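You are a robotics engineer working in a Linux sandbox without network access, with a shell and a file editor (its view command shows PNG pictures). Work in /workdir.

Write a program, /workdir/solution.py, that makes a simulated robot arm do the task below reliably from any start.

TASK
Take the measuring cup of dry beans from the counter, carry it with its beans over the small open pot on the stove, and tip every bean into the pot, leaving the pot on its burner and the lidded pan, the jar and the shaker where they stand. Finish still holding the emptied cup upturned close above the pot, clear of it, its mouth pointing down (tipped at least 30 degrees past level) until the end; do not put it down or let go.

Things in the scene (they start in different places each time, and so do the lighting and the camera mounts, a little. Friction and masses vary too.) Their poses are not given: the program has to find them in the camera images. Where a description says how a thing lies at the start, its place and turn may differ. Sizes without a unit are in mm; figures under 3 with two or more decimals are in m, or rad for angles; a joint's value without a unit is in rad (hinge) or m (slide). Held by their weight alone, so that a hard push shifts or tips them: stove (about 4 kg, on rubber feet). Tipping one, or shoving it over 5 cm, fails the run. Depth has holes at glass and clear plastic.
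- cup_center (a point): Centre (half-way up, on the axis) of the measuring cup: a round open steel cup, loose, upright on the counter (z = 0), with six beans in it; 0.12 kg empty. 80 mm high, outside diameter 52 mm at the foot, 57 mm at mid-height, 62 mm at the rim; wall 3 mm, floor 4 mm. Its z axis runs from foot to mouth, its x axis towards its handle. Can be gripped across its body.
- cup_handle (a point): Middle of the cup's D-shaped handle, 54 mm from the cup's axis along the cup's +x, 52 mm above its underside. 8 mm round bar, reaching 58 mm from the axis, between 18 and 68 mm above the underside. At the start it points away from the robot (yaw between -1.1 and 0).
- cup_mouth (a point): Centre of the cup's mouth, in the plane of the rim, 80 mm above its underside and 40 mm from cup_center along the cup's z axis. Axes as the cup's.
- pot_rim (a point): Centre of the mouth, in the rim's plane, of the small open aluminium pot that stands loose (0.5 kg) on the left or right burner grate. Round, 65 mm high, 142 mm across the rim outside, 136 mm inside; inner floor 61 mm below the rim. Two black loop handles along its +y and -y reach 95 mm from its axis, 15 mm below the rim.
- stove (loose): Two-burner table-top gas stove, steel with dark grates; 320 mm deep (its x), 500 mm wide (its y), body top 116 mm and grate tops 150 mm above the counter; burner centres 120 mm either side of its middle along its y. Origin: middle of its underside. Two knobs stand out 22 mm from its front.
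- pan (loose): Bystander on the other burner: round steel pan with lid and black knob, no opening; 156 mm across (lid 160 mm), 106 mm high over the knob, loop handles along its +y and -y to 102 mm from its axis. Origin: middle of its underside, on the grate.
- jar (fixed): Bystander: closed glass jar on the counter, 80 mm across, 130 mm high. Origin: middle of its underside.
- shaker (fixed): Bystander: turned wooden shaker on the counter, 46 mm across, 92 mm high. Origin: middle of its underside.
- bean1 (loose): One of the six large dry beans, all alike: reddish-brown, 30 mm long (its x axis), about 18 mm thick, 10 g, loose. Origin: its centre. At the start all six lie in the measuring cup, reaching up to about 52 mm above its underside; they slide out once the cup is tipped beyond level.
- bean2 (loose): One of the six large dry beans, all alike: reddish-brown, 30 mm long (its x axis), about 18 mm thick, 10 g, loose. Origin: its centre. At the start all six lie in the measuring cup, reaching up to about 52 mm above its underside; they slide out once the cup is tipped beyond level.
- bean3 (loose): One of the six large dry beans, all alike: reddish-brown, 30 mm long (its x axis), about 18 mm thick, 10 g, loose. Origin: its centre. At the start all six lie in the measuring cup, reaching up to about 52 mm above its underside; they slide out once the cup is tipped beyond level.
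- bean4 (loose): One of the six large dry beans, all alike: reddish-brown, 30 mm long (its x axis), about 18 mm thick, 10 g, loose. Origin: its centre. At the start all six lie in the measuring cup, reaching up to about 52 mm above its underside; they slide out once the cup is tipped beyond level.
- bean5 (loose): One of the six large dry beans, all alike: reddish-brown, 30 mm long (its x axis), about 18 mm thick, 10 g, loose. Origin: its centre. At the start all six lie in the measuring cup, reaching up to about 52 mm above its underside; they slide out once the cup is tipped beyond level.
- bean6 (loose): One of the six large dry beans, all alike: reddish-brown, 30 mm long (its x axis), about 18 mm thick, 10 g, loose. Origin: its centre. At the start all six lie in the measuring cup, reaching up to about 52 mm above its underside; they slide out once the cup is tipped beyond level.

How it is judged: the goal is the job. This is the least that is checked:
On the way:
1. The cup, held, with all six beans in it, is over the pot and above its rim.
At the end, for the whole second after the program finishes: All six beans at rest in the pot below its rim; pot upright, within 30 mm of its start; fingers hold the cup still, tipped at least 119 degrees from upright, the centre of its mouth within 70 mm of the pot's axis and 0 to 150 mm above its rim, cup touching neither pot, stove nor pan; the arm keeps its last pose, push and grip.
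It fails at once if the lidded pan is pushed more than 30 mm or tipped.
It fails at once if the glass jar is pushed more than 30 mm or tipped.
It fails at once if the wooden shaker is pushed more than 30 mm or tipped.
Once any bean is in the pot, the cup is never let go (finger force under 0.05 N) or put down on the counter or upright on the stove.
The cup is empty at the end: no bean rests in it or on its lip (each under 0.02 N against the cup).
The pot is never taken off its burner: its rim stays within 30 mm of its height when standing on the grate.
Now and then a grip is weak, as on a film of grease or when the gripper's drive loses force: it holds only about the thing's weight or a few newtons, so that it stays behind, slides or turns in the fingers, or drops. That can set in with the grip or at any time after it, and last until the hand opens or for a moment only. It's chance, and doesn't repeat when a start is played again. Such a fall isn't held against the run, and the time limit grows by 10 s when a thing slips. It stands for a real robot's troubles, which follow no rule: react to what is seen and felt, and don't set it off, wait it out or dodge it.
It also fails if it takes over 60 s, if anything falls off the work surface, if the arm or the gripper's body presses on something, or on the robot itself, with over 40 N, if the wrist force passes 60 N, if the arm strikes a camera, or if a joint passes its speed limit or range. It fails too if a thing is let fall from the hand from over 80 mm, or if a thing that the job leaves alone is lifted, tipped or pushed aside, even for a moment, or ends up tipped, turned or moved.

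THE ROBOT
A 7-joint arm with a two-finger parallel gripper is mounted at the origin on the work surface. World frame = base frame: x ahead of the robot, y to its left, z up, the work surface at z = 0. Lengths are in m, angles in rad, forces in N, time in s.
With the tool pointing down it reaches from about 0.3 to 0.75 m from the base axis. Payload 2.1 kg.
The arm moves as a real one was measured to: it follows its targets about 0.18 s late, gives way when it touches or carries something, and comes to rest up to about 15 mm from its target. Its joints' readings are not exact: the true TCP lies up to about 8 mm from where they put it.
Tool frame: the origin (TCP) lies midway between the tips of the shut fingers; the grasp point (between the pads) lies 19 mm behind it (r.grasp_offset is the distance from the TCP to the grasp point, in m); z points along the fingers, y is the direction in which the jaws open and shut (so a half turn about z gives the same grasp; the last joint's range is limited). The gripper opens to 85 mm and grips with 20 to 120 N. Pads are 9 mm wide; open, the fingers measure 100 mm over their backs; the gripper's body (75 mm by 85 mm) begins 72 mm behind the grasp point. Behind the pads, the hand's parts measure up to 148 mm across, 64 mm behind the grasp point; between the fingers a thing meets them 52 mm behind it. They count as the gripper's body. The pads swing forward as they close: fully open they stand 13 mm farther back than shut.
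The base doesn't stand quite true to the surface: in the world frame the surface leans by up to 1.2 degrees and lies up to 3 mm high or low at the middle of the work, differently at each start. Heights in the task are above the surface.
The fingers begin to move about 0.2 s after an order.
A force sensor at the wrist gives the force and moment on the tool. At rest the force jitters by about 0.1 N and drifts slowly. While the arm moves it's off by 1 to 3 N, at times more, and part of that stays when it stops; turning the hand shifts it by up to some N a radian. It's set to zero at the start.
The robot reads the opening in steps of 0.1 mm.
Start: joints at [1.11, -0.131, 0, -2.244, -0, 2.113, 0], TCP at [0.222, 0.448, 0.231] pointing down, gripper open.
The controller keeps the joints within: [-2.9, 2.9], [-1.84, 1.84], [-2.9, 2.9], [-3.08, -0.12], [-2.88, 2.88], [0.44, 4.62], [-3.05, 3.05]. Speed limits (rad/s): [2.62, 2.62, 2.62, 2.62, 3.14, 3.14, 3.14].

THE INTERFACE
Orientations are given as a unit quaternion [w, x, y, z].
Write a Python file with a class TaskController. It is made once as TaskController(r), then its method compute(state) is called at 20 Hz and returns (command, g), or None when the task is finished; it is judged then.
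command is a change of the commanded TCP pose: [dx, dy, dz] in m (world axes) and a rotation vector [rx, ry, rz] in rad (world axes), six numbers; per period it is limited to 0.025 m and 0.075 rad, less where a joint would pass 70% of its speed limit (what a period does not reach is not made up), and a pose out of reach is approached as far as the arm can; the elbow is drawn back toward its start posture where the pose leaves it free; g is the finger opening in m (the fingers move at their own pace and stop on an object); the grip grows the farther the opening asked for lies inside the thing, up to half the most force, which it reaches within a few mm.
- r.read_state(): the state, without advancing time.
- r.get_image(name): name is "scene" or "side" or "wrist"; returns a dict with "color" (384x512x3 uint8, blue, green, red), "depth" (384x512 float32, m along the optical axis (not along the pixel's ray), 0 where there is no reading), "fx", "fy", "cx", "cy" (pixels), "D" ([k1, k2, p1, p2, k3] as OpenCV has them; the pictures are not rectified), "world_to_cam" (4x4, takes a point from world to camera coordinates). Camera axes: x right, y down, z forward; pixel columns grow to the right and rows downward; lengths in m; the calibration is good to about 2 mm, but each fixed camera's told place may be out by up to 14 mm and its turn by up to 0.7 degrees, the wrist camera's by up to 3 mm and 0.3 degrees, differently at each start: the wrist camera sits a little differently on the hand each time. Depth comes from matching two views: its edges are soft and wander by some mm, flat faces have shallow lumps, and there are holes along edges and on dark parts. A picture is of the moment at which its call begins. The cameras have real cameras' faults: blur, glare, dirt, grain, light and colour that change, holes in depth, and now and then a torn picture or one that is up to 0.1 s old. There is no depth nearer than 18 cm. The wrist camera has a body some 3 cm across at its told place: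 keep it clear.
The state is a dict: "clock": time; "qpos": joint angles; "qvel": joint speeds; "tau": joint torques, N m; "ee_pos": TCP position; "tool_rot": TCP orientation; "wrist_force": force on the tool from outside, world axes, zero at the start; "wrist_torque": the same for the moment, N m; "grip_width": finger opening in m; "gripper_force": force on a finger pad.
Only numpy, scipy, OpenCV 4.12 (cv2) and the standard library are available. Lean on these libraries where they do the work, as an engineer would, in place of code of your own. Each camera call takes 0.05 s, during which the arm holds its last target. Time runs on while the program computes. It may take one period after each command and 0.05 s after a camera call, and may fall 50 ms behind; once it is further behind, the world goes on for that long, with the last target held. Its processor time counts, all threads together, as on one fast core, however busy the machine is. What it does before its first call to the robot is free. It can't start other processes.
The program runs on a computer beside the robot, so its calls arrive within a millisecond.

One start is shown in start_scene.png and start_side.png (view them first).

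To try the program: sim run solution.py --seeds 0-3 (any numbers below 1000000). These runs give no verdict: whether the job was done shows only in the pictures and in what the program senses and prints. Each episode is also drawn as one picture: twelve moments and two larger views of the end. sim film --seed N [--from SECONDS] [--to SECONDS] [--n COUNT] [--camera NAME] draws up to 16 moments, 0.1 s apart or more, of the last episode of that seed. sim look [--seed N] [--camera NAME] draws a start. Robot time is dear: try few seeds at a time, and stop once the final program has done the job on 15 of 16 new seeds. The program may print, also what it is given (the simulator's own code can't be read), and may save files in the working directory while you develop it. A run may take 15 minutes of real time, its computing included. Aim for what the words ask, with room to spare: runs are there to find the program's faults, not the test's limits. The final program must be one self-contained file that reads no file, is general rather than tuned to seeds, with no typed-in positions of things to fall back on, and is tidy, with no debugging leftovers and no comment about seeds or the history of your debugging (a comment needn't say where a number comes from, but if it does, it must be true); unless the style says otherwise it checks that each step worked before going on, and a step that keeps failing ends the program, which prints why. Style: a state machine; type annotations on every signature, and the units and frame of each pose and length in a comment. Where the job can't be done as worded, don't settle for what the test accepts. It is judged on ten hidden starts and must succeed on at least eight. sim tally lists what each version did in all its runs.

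View /workdir/start_scene.png

View /workdir/start_side.png

```bash
cd /workdir; ls -la; sim --help; sim run --help; sim look --help; sim film --help; nproc; python3 -V; python3 -c "import matplotlib"
```

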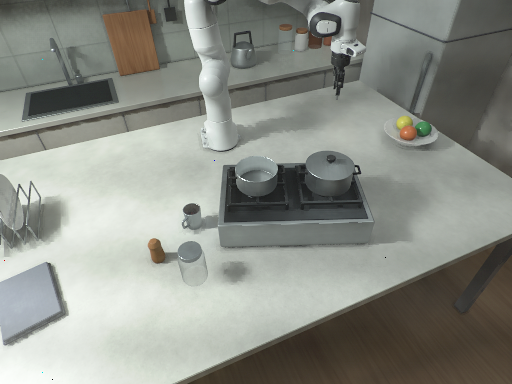

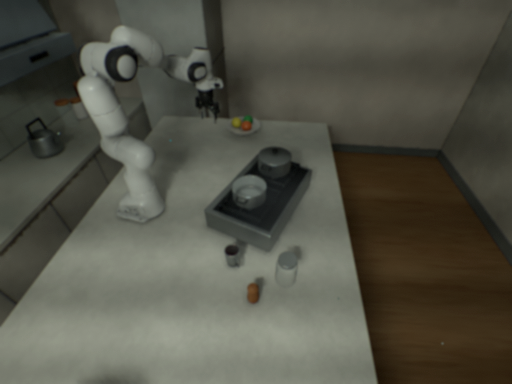

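```text
total 460
drwxr-xr-x  3 agent agent   4096 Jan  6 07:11 .
drwxr-xr-x 23 root  root    4096 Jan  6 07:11 ..
drwxr-xr-x  2 agent agent   4096 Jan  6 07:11 pics
-rw-r--r--  1 agent agent 248200 Jan  1  1970 start_scene.png
-rw-r--r--  1 agent agent 205672 Jan  1  1970 start_side.png
usage: sim [-h] {run,look,film,tally} ...

positional arguments:
  {run,look,film,tally}

options:
  -h, --help            show this help message and exit
usage: sim run [-h] [--seeds SEEDS] [--film] program

positional arguments:
  program

options:
  -h, --help     show this help message and exit
  --seeds SEEDS
  --film
usage: sim look [-h] [--seed SEED] [--camera CAMERA]

options:
  -h, --help       show this help message and exit
  --seed SEED
  --camera CAMERA
usage: sim film [-h] [--seed SEED] [--from START] [--to STOP] [--n N]
                [--camera CAMERA]

options:
  -h, --help       show this help message and exit
  --seed SEED
  --from START
  --to STOP
  --n N
  --camera CAMERA
4
Python 3.13.15
Traceback (most recent call last):
  File "<string>", line 1, in <module>
    import matplotlib
ModuleNotFoundError: No module named 'matplotlib'
```

```bash
cd /workdir; for s in 0 1 2 3 4 5 6 7 8; do sim look --seed $s; done; sim look --seed 0 --camera wrist; ls pics; sim tally
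```

```text
picture: /workdir/pics/look_1.png
picture: /workdir/pics/look_2.png
picture: /workdir/pics/look_3.png
picture: /workdir/pics/look_4.png
picture: /workdir/pics/look_5.png
picture: /workdir/pics/look_6.png
picture: /workdir/pics/look_7.png
picture: /workdir/pics/look_8.png
picture: /workdir/pics/look_9.png
picture: /workdir/pics/look_10.png
look_1.png
look_10.png
look_2.png
look_3.png
look_4.png
look_5.png
look_6.png
look_7.png
look_8.png
look_9.png
no runs yet
```

```bash
cd /workdir; python3 -c "
import cv2,numpy as np
im=[cv2.imread(f'pics/look_{i}.png') for i in range(1,11)]
print([i.shape for i in im])
cv2.imwrite('m.png',np.vstack([np.hstack(im[i*3:i*3+3]) for i in range(3)]))"
```

View /workdir/m.png

View /workdir/pics/look_10.png

```text
[(384, 512, 3), (384, 512, 3), (384, 512, 3), (384, 512, 3), (384, 512, 3), (384, 512, 3), (384, 512, 3), (384, 512, 3), (384, 512, 3), (384, 512, 3)]
```

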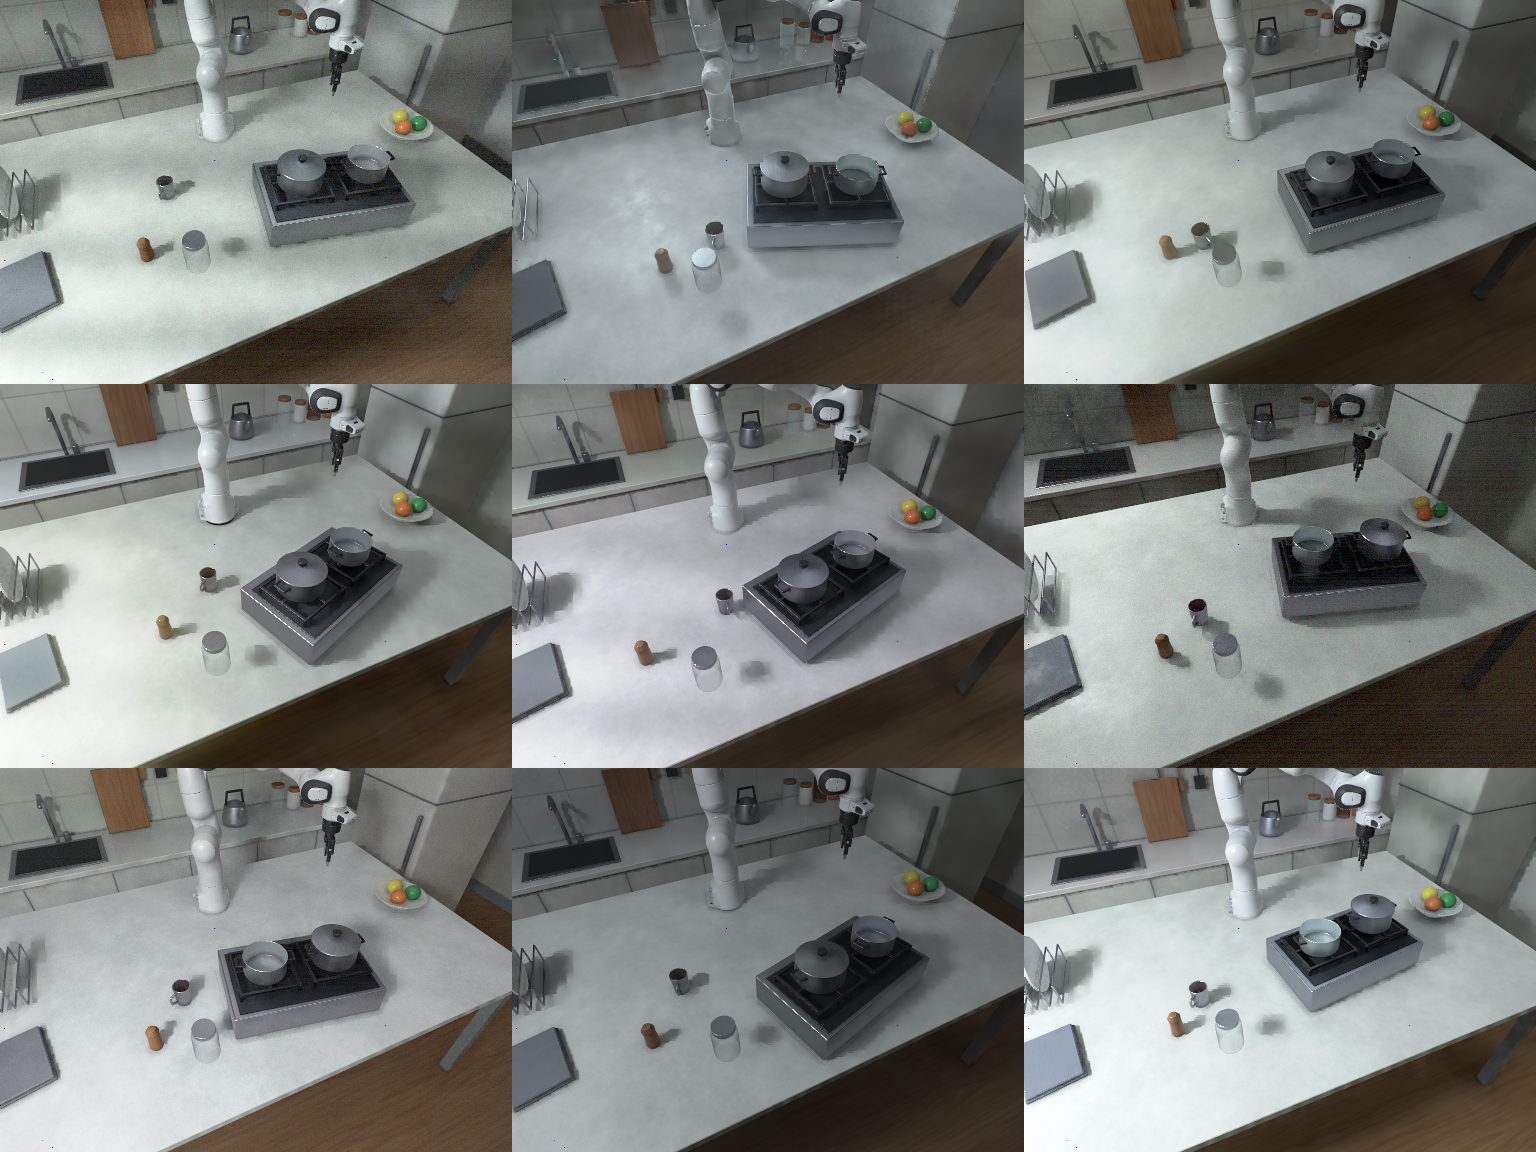

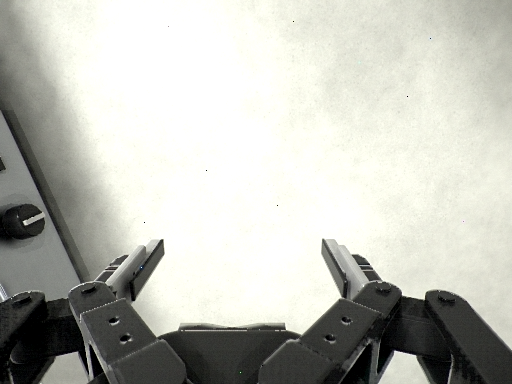

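```bash
cd /workdir; mkdir -p dev data; cat > dev/grab.py <<'E'
import pickle, os, numpy as np
class TaskController:
    def __init__(s,r): s.r=r
    def compute(s,st):
        d={'st':st}
        for n in ('scene','side','wrist'): d[n]=[s.r.get_image(n) for _ in range(3)]
        k=len([f for f in os.listdir('/workdir/data') if f.startswith('start')])
        import time
        pickle.dump(d,open(f'/workdir/data/start_{time.time():.3f}.pkl','wb'))
        print(k, st, getattr(s.r,'grasp_offset'), [a for a in dir(s.r) if a[0]!='_'])
        return None
E
sim run dev/grab.py --seeds 0-0; ls data
```

```text
seed 0: ran (1.75 s)
  peaks (forces smoothed over 0.04 s; joint_speed as a share of its limit): {'wrist_N': 0.04, 'joint_speed': 0.0}
  printed:
    0 {'clock': 0.0, 'qpos': array([ 1.10999842e+00, -1.32042804e-01,  3.07056816e-06, -2.24298188e+00,
           -8.21133609e-08,  2.11257259e+00,  3.08709999e-06]), 'qvel': array([-0.00152222, -0.00057522, -0.00087629,  0.00039143,  0.0006194 ,
            0.00226081,  0.00026272]), 'tau': array([ -0.14778413, -26.29910127,  -0.29193647,  22.91747813,
             0.68339248,   2.33471946,   0.18399248]), 'ee_pos': array([0.22251828, 0.44822861, 0.23210895]), 'tool_rot': array([-4.30185732e-04,  8.49900572e-01,  5.26942454e-01,  6.94288193e-04]), 'wrist_force': array([0., 0., 0.]), 'wrist_torque': array([-0.00210303, -0.00136032, -0.00316329]), 'gripper_force': 0.0, 'grip_width': 0.08538699999999999} 0.0187 ['MotionError', 'get_image', 'grasp_offset', 'read_state']
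1 run
start_1799219592.680.pkl
```

```bash
cd /workdir; sim run dev/grab.py --seeds 1-11 | grep seed; ls -t data; cat > dev/c.py <<'E'
import pickle,glob,numpy as np,cv2
from scipy.spatial.transform import Rotation as Rot
np.set_printoptions(precision=4,suppress=True,linewidth=160)
def load(p): return pickle.load(open(p,'rb'))
def cloud(im):
    K=np.array([[im['fx'],0,im['cx']],[0,im['fy'],im['cy']],[0,0,1]])
    u,v=np.meshgrid(np.arange(512),np.arange(384))
    n=cv2.undistortPoints(np.stack([u,v],-1).reshape(-1,1,2).astype(np.float32),K,np.array(im['D'])).reshape(384,512,2)
    d=im['depth']; P=np.dstack([n*d[...,None],d]); T=np.linalg.inv(im['world_to_cam'])
    return P@T[:3,:3].T+T[:3,3], d>0
def top(P,ok,zmax=.3,x0=.1,x1=.9,y0=-.6,y1=.55,s=.002):
    p=P[ok]; p=p[p[:,2]<.33]; H=np.full((int((x1-x0)/s),int((y1-y0)/s)),-1.)
    i=((p[:,0]-x0)/s).astype(int); j=((p[:,1]-y0)/s).astype(int); m=(i>=0)&(j>=0)&(i<H.shape[0])&(j<H.shape[1])
    np.maximum.at(H,(i[m],j[m]),p[m,2]); H=cv2.dilate(H,np.ones((2,2)))
    c=cv2.applyColorMap((np.clip((H+.02)/zmax,0,1)*255).astype(np.uint8),cv2.COLORMAP_TURBO); c[H<-.5]=0
    return c
E
cat > dev/a.py <<'E'
from c import *
fs=sorted(glob.glob('../data/start*'))
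d=load(fs[0])
for n in ('scene','side','wrist'):
    im=d[n][0]; print(n,{k:v for k,v in im.items() if k not in('color','depth','world_to_cam')}); print(np.linalg.inv(im['world_to_cam']))
st=d['st']; T=np.eye(4); T[:3,:3]=Rot.from_quat(st['tool_rot'],scalar_first=True).as_matrix(); T[:3,3]=st['ee_pos']
print(T); print(np.linalg.inv(T)@np.linalg.inv(d['wrist'][0]['world_to_cam']))
def fk(q):
    a=[0,0,0,.0825,-.0825,0,.088];dd=[.333,0,.316,0,.384,0,0];al=np.pi/2*np.array([0,-1,1,1,-1,1,1]);T=np.eye(4)
    for i in range(7):
        c,s,ca,sa=np.cos(q[i]),np.sin(q[i]),np.cos(al[i]),np.sin(al[i])
        T=T@np.array([[c,-s,0,a[i]],[s*ca,c*ca,-sa,-sa*dd[i]],[s*sa,c*sa,ca,ca*dd[i]],[0,0,0,1]])
    return T
print(np.linalg.inv(fk(st['qpos']))@T)
rows=[]
for f in fs[:3]:
    d=load(f); rows.append(np.hstack([top(*cloud(d[n][0])) for n in('scene','side')]))
cv2.imwrite('../m.png',np.vstack(rows))
E
cd dev; python3 a.py
```

View /workdir/m.png

```text
seed 1: ran (1.75 s)
seed 2: ran (1.75 s)
seed 3: ran (1.75 s)
seed 4: ran (1.75 s)
seed 5: ran (1.75 s)
seed 6: ran (1.75 s)
seed 7: ran (1.75 s)
seed 8: ran (1.75 s)
seed 9: ran (1.75 s)
seed 10: ran (1.75 s)
seed 11: ran (1.75 s)
start_1799219626.129.pkl
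start_1799219625.881.pkl
start_1799219625.848.pkl
start_1799219620.305.pkl
start_1799219619.662.pkl
start_1799219619.324.pkl
start_1799219619.269.pkl
start_1799219613.117.pkl
start_1799219612.986.pkl
start_1799219612.962.pkl
start_1799219612.868.pkl
start_1799219592.680.pkl
scene {'fx': 342.26, 'fy': 342.26, 'cx': 255.772, 'cy': 191.344, 'D': array([0., 0., 0., 0., 0.])}
[[ 0.3962  0.6443 -0.6541  1.3087]
 [ 0.918  -0.2647  0.2953 -0.3807]
 [ 0.0171 -0.7175 -0.6964  0.96  ]
 [ 0.      0.      0.      1.    ]]
side {'fx': 267.2, 'fy': 267.2, 'cx': 264.4142857142857, 'cy': 198.35714285714286, 'D': array([-0.0295,  0.    ,  0.    ,  0.    ,  0.    ])}
[[ 0.9987  0.0345 -0.0386  0.6049]
 [ 0.0517 -0.6474  0.7604 -0.9157]
 [ 0.0012 -0.7614 -0.6483  0.8812]
 [ 0.      0.      0.      1.    ]]
wrist {'fx': 313.336, 'fy': 312.96000000000004, 'cx': 255.58, 'cy': 191.18800000000002, 'D': array([-0.054 ,  0.0618,  0.    ,  0.0007, -0.0205])}
[[-0.8961  0.4305  0.1081  0.1847]
 [ 0.4439  0.8688  0.2193  0.3898]
 [ 0.0005  0.2445 -0.9697  0.4027]
 [ 0.      0.      0.      1.    ]]
[[ 0.4447  0.8957  0.0007  0.2225]
 [ 0.8957 -0.4447  0.0015  0.4482]
 [ 0.0016  0.     -1.      0.2321]
 [ 0.      0.      0.      1.    ]]
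[[-0.0009  0.9701  0.2429 -0.0688]
 [-1.     -0.0007 -0.0007 -0.0079]
 [-0.0005 -0.2429  0.9701 -0.1707]
 [ 0.      0.      0.      1.    ]]
[[ 1.      0.     -0.      0.    ]
 [ 0.      1.     -0.     -0.    ]
 [-0.      0.      1.      0.2984]
 [ 0.      0.      0.      1.    ]]
```

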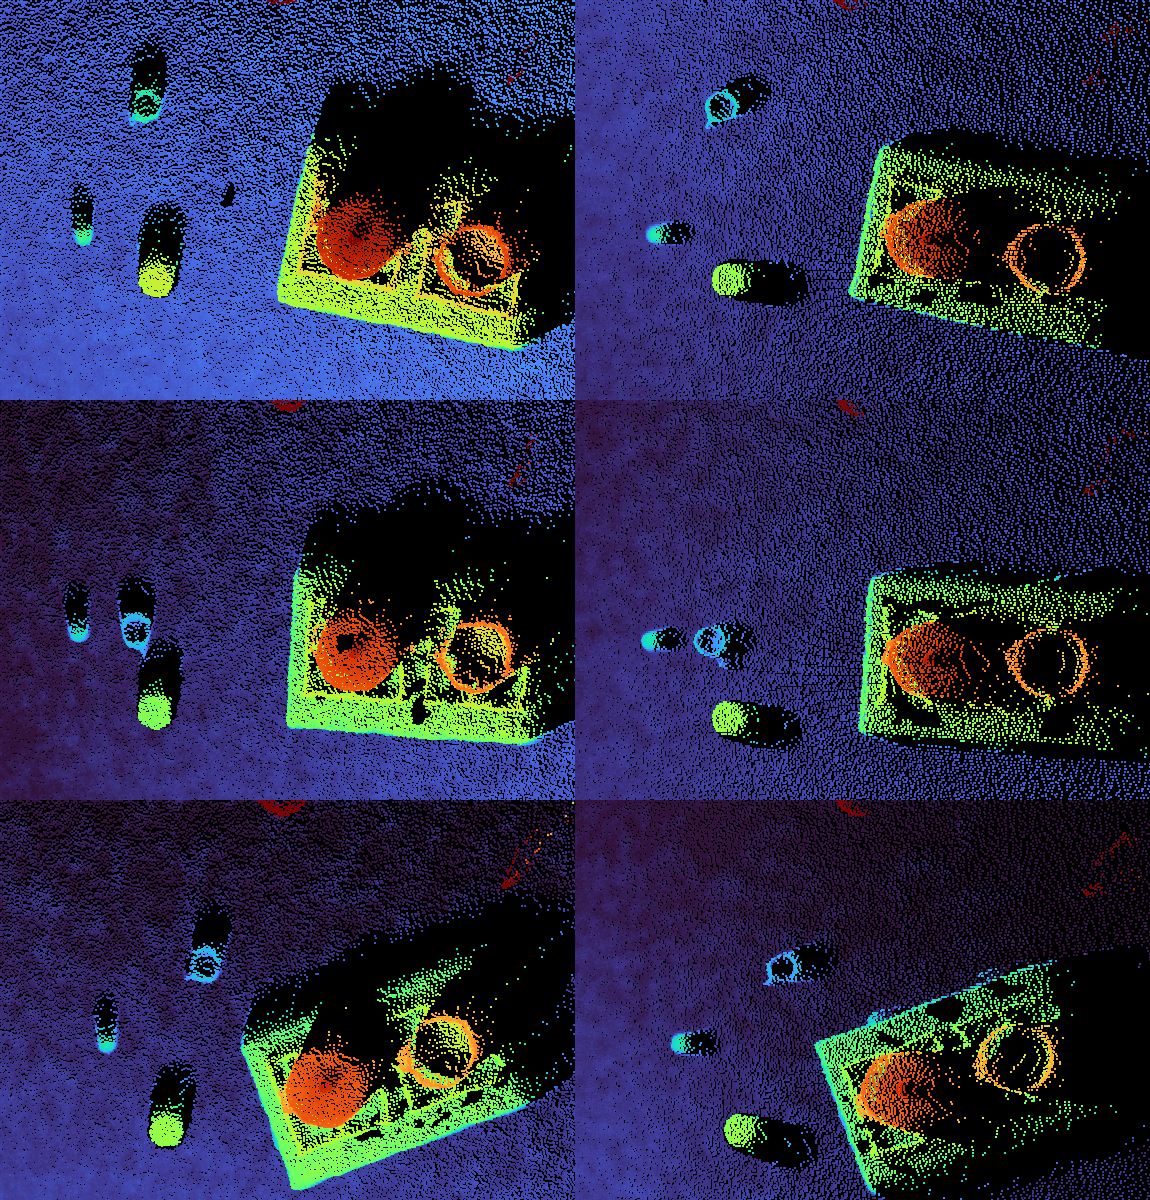

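```bash
cd /workdir/dev; cat > a.py <<'E'
from c import *
fs=sorted(glob.glob('../data/start*'))
t=[]
for f in fs:
    d=load(f); Ps=[]
    for n in('scene','side'):
      for im in d[n]:
        P,ok=cloud(im); p=P[ok]; m=(p[:,0]>.15)&(p[:,0]<.8)&(abs(p[:,1])<.6)&(abs(p[:,2])<.04); q=p[m]
        for _ in range(4):
            A=np.c_[q[:,:2],np.ones(len(q))]; c=np.linalg.lstsq(A,q[:,2],rcond=None)[0]; r=q[:,2]-A@c; q=q[abs(r)<2.5*r.std()]
        p[:,2]-=p[:,:2]@c[:2]+c[2]; Ps.append(p)
      print(n,c,r.std(),end=' ')
    print()
    p=np.vstack(Ps); im=top(p,np.ones(len(p),bool),x0=0,x1=.9,y0=-.55,y1=.55,s=.0025)
    for x in np.arange(0,.9,.1): im[int(x/.0025),:]=90
    for y in np.arange(-.5,.55,.1): im[:,int((y+.55)/.0025)]=90 if abs(y)>.01 else 255
    t.append(im)
cv2.imwrite('../m.png',np.vstack([np.hstack(t[i*4:i*4+4]) for i in range(3)]))
E
python3 a.py
```

View /workdir/m.png

```text
scene [-0.0092  0.0197  0.0246] 0.0028833202988334363 side [-0.0117  0.0163  0.009 ] 0.002319460171082686 
scene [ 0.0027  0.0254 -0.0052] 0.0029939140537837434 side [ 0.0124  0.0195 -0.0077] 0.0023218879859028046 
scene [ 0.0202  0.0007 -0.0203] 0.0029953147534804766 side [ 0.0227 -0.0048 -0.025 ] 0.0022470925770471687 
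scene [-0.0183 -0.0035  0.026 ] 0.0029454867423483145 side [-0.017   0.0028  0.01  ] 0.002365019602836539 
scene [-0.0153  0.0055  0.0059] 0.0027971064357796226 side [-0.0212 -0.0021  0.007 ] 0.002310988080799418 
scene [-0.0108  0.0045  0.0117] 0.0029714339642299445 side [-0.0052  0.0036  0.0081] 0.0022335027127482476 
scene [-0.0063  0.0126  0.0097] 0.0029037768942374977 side [0.0029 0.0241 0.0051] 0.002331935492740983 
scene [0.0035 0.0209 0.0038] 0.00282363193486196 side [0.009  0.0178 0.0016] 0.002325586393120083 
scene [-0.0001 -0.0088 -0.0094] 0.0029045262803046156 side [-0.0118 -0.0071  0.0029] 0.002440591482775161 
scene [-0.0091  0.0137  0.0091] 0.002972453575381045 side [-0.0191  0.0166  0.0212] 0.0023183982203447057 
scene [-0.0109  0.0023  0.0044] 0.0028071685267239983 side [-0.019   0.0018  0.0006] 0.0023779092444693906 
scene [ 0.0026 -0.0091 -0.0094] 0.002928105470684174 side [ 0.0094 -0.0036  0.0004] 0.002377698375585724
```

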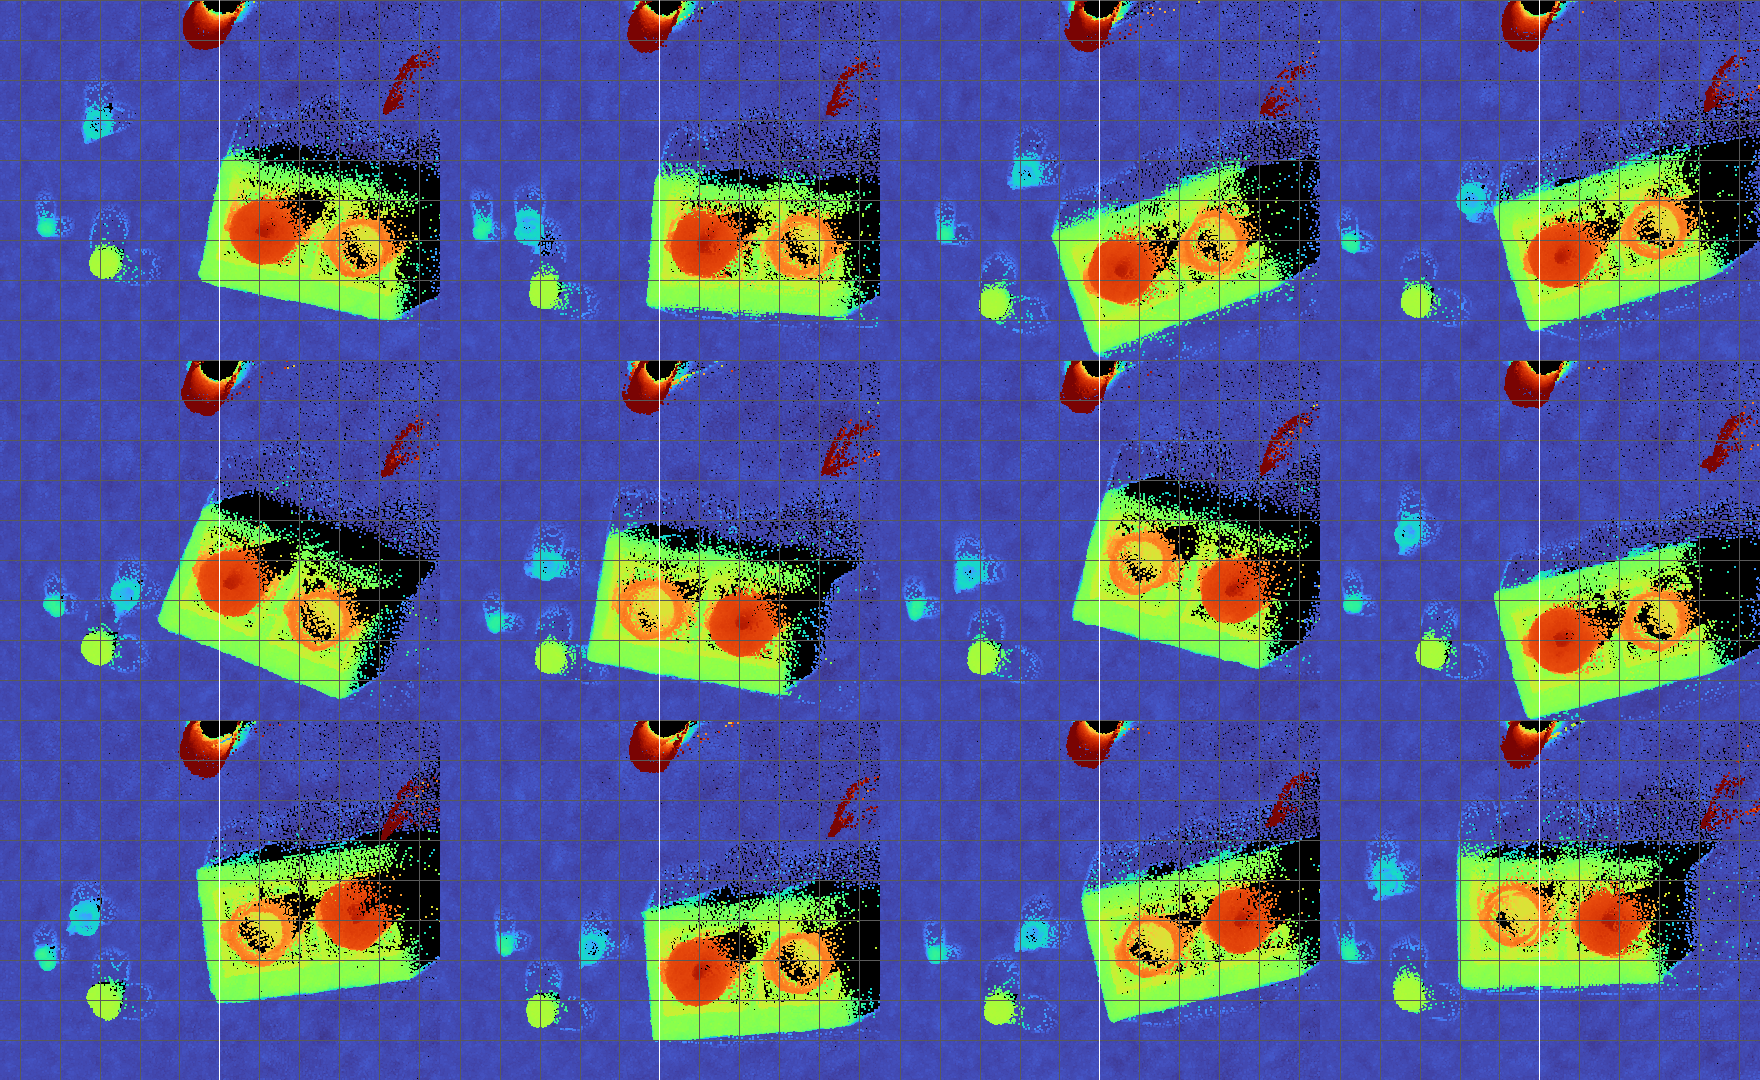

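```bash
cd /workdir/dev; cat > k.py <<'E'
from c import *
A=[0,0,0,.0825,-.0825,0,.088];D=[.333,0,.316,0,.384,0,0];AL=np.pi/2*np.array([0,-1,1,1,-1,1,1])
LO=np.array([-2.9,-1.84,-2.9,-3.08,-2.88,.44,-3.05]);HI=np.array([2.9,1.84,2.9,-.12,2.88,4.62,3.05])
Q0=np.array([1.11,-.131,0,-2.244,0,2.113,0])
def frames(q):
    T=np.eye(4);o=[]
    for i in range(7):
        c,s,ca,sa=np.cos(q[i]),np.sin(q[i]),np.cos(AL[i]),np.sin(AL[i])
        T=T@np.array([[c,-s,0,A[i]],[s*ca,c*ca,-sa,-sa*D[i]],[s*sa,c*sa,ca,ca*D[i]],[0,0,0,1]]);o.append(T)
    return np.array(o)
def step(q,p,R,k,W=np.ones(7)):
    F=frames(q);tp=F[6,:3,3]+.2984*F[6,:3,2];z=F[:,:3,2]
    J=np.vstack([np.cross(z,tp-F[:,:3,3]).T,z.T]);e=np.r_[p-tp,Rot.from_matrix(R@F[6,:3,:3].T).as_rotvec()]
    Jp=J.T@np.linalg.inv(J@J.T+1e-4*np.eye(6));return q+Jp@e+k*(np.eye(7)-Jp@J)@(W*(Q0-q)),np.linalg.norm(e)
def ori(psi,e,phi): return Rot.from_euler('ZYZ',[psi,np.pi/2+e,phi+np.pi]).as_matrix()
def run(way,k=.1,q=Q0,n=30):
    out=[];m=9
    for a,b in zip(way,way[1:]):
        a=np.array(a);b=np.array(b)
        for s in np.linspace(0,1,n):
            w=a+(b-a)*s;R=ori(*w[3:]);p=w[:3]+.019*R[:,2]
            for _ in range(2): q,e=step(q,p,R,k/2)
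            m=min(m,np.minimum(q-LO,HI-q).min())
        out.append(q)
    return out,m
if __name__=='__main__':
  r=np.radians;S=[.222,.448,.25,1.11,np.pi/2,0];print(ori(*S[3:]))
  for cup in [(.31,-.28),(.42,-.17),(.57,-.33)]:
    az=np.arctan2(cup[1],cup[0])
    for p in (45,60):
      for d in (-45,0,45):
        o,m=run([S,[.5,0,.35,0,np.pi/2,0],[*cup,.3,az,np.pi/2,0],[*cup,.055,az+r(d),r(p),0]]);F=frames(o[-1])
        print(cup,p,d,o[-1].round(2),round(m,2),F[4,:3,3].round(2))
  for pot in [(.5,.03),(.62,0),(.55,.28),(.63,.36)]:
    az=np.arctan2(pot[1],pot[0])
    for d in (-70,-45,-20,20,45,70):
      for sg in(1,-1):
        o,m=run([S,[.45,-.2,.35,-.4,r(50),0],[*pot,.33,az+r(d),r(50),0],[*pot,.3,az+r(d),r(55),sg*np.pi],[*pot,.27,az+r(d),r(-3),sg*np.pi]]);F=frames(o[-1])
        if m>-.1:print(pot,d,sg,o[-2].round(2),o[-1].round(2),round(m,2),F[4,:3,3].round(2))
E
python3 k.py
```

```text
[[ 0.4447  0.8957  0.    ]
 [ 0.8957 -0.4447  0.    ]
 [ 0.      0.     -1.    ]]
(0.31, -0.28) 45 -45 [ 0.02  0.05 -0.5  -2.77 -1.75  2.5   2.68] 0.19 [ 0.26 -0.14  0.31]
(0.31, -0.28) 45 0 [-0.65  0.46 -0.08 -3.04 -0.02  4.28  0.04] -0.02 [ 0.11 -0.11  0.19]
(0.31, -0.28) 45 45 [ 0.58 -0.8  -2.03 -2.92 -0.51  3.31 -1.13] 0.08 [ 0.08 -0.21  0.23]
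(0.31, -0.28) 60 -45 [-0.16  0.   -0.52 -2.75 -1.51  2.76  2.27] 0.23 [ 0.24 -0.19  0.33]
(0.31, -0.28) 60 0 [-0.92  0.07  0.17 -2.59 -3.09  3.1   3.07] -0.21 [ 0.26 -0.24  0.34]
(0.31, -0.28) 60 45 [ 0.66 -0.5  -1.81 -2.9  -0.33  3.19 -0.95] 0.16 [ 0.12 -0.22  0.27]
(0.42, -0.17) 45 -45 [ 0.23  0.12 -0.39 -2.67 -1.74  2.53  2.64] 0.28 [ 0.33 -0.05  0.31]
(0.42, -0.17) 45 0 [-0.36  0.44 -0.03 -2.95 -0.01  4.18  0.01] 0.08 [ 0.18 -0.07  0.19]
(0.42, -0.17) 45 45 [ 1.04 -0.83 -2.02 -2.83 -0.4   3.3  -1.16] 0.18 [ 0.18 -0.18  0.23]
(0.42, -0.17) 60 -45 [ 0.15  0.09 -0.48 -2.65 -1.43  2.8   2.2 ] 0.33 [ 0.32 -0.11  0.32]
(0.42, -0.17) 60 0 [-1.14  0.18  0.63 -2.52 -2.66  3.1   2.49] 0.22 [ 0.33 -0.19  0.33]
(0.42, -0.17) 60 45 [ 1.17 -0.51 -1.88 -2.8  -0.17  3.17 -1.03] 0.26 [ 0.23 -0.17  0.27]
(0.57, -0.33) 45 -45 [ 0.69  1.01 -1.   -2.19  0.45  3.08  0.94] 0.69 [ 0.44 -0.12  0.22]
(0.57, -0.33) 45 0 [-0.68  0.59  0.19 -2.36  0.14  3.74 -0.18] 0.69 [ 0.35 -0.19  0.19]
(0.57, -0.33) 45 45 [-0.29  0.54 -0.39 -2.06  1.65  2.39 -2.26] 0.69 [ 0.4  -0.31  0.29]
(0.57, -0.33) 60 -45 [ 0.44  0.75 -0.86 -2.12  0.32  2.91  0.82] 0.69 [ 0.46 -0.16  0.27]
(0.57, -0.33) 60 0 [-0.45  0.49  0.03 -2.21  0.71  3.25 -0.63] 0.69 [ 0.42 -0.18  0.26]
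(0.57, -0.33) 60 45 [-0.38  0.5  -0.21 -2.03  1.15  2.62 -1.81] 0.69 [ 0.43 -0.28  0.31]
(0.5, 0.03) -70 -1 [ 0.73 -0.23 -0.37 -2.3  -0.77  1.97 -1.26] [ 0.94  0.29 -0.28 -2.31 -1.34  1.46 -0.56] 0.19 [0.34 0.27 0.33]
(0.5, 0.03) -45 -1 [ 0.73 -0.43 -0.44 -2.5  -0.93  2.23 -1.57] [ 0.77  0.02 -0.14 -2.69 -1.79  1.62 -0.43] 0.19 [0.26 0.19 0.34]
(0.5, 0.03) -20 -1 [ 0.75 -0.59 -0.61 -2.63 -1.03  2.47 -1.99] [ 0.58 -0.23 -0.21 -2.96 -2.46  1.81 -0.29] 0.12 [0.22 0.09 0.34]
(0.5, 0.03) 20 1 [-0.04 -0.5   0.07 -2.68  0.6   2.69  2.28] [ 0.39 -0.28 -0.7  -2.94  2.38  1.95  0.15] 0.14 [ 0.23 -0.07  0.34]
(0.5, 0.03) 45 1 [ 0.21 -0.42 -0.31 -2.54  0.57  2.44  1.81] [ 0.61  0.03 -1.12 -2.69  1.81  1.59  0.43] 0.19 [ 0.28 -0.16  0.34]
(0.5, 0.03) 70 1 [ 0.43 -0.27 -0.6  -2.32  0.54  2.11  1.42] [ 0.06  0.35 -0.64 -2.3   1.48  1.22  0.52] 0.19 [ 0.38 -0.23  0.33]
(0.62, 0) -70 -1 [ 0.61  0.13 -0.41 -1.92 -0.63  2.05 -1.42] [ 0.93  0.57 -0.51 -1.96 -1.33  1.65 -0.71] 0.19 [0.47 0.25 0.32]
(0.62, 0) -45 -1 [ 0.63 -0.04 -0.49 -2.16 -0.75  2.37 -1.73] [ 0.82  0.27 -0.42 -2.35 -1.87  1.8  -0.48] 0.19 [0.39 0.17 0.33]
(0.62, 0) -20 -1 [ 0.72 -0.15 -0.68 -2.31 -0.72  2.68 -2.2 ] [ 0.67  0.08 -0.45 -2.59 -2.53  1.94 -0.24] 0.19 [0.35 0.08 0.34]
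(0.62, 0) 20 1 [ 0.32 -0.13 -0.35 -2.34  0.46  2.75  2.38] [ 0.45  0.08 -0.66 -2.6   2.55  1.89  0.3 ] 0.19 [ 0.34 -0.07  0.34]
(0.62, 0) 45 1 [ 0.58 -0.05 -0.71 -2.17  0.69  2.4   1.77] [ 0.17  0.29 -0.6  -2.37  2.    1.58  0.55] 0.19 [ 0.39 -0.17  0.33]
(0.62, 0) 70 1 [ 1.7  -0.41 -1.78 -1.95  0.24  2.17  1.67] [ 1.59 -1.19 -1.84 -2.03  0.63  2.21  1.03] 0.19 [ 0.45 -0.24  0.3 ]
(0.55, 0.28) -70 -1 [ 0.86  0.11 -0.18 -1.93 -0.66  2.03 -1.4 ] [ 1.22  0.52 -0.3  -1.96 -1.4   1.56 -0.69] 0.19 [0.31 0.43 0.32]
(0.55, 0.28) -45 -1 [ 0.86 -0.05 -0.24 -2.17 -0.74  2.38 -1.73] [ 1.06  0.25 -0.18 -2.36 -1.9   1.75 -0.49] 0.19 [0.27 0.33 0.33]
(0.55, 0.28) -20 -1 [ 0.94 -0.14 -0.43 -2.33 -0.66  2.7  -2.24] [ 0.9   0.06 -0.21 -2.6  -2.53  1.93 -0.26] 0.19 [0.27 0.22 0.34]
(0.55, 0.28) 20 1 [ 0.6  -0.13 -0.16 -2.34  0.51  2.74  2.34] [ 0.68  0.07 -0.43 -2.61  2.55  1.9   0.28] 0.19 [0.34 0.09 0.34]
(0.55, 0.28) 45 1 [ 0.8  -0.05 -0.47 -2.17  0.7   2.4   1.76] [ 0.47  0.26 -0.42 -2.37  1.97  1.63  0.53] 0.19 [0.42 0.02 0.33]
(0.55, 0.28) 70 1 [ 2.15 -0.41 -1.76 -1.96  0.24  2.18  1.67] [ 2.05 -1.21 -1.83 -2.04  0.61  2.22  1.04] 0.19 [ 0.51 -0.01  0.3 ]
(0.63, 0.36) -70 -1 [ 0.82  0.45 -0.14 -1.46 -0.59  1.96 -1.53] [ 1.27  0.81 -0.47 -1.56 -1.32  1.71 -0.86] 0.19 [0.37 0.49 0.31]
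(0.63, 0.36) -45 -1 [ 0.76  0.27 -0.13 -1.78 -0.63  2.34 -1.86] [ 1.17  0.49 -0.37 -2.   -1.88  1.93 -0.57] 0.19 [0.34 0.39 0.33]
(0.63, 0.36) -20 -1 [ 0.62  0.18 -0.07 -1.96 -0.46  2.67 -2.4 ] [ 0.94  0.31 -0.27 -2.24 -2.54  2.07 -0.25] 0.19 [0.35 0.29 0.34]
(0.63, 0.36) 20 1 [ 0.93  0.2  -0.47 -1.95  0.64  2.63  2.29] [ 0.62  0.31 -0.26 -2.25  2.6   2.    0.36] 0.19 [0.42 0.16 0.34]
(0.63, 0.36) 45 1 [ 2.55 -0.53 -2.   -1.81 -0.01  2.45  2.24] [ 2.21 -1.45 -1.66 -2.05  0.84  2.88  0.79] 0.19 [0.5  0.1  0.32]
(0.63, 0.36) 70 1 [ 2.62 -0.81 -1.93 -1.49 -0.19  2.06  1.94] [ 2.39 -1.42 -1.8  -1.63  0.39  2.21  1.24] 0.19 [0.6  0.07 0.28]
```

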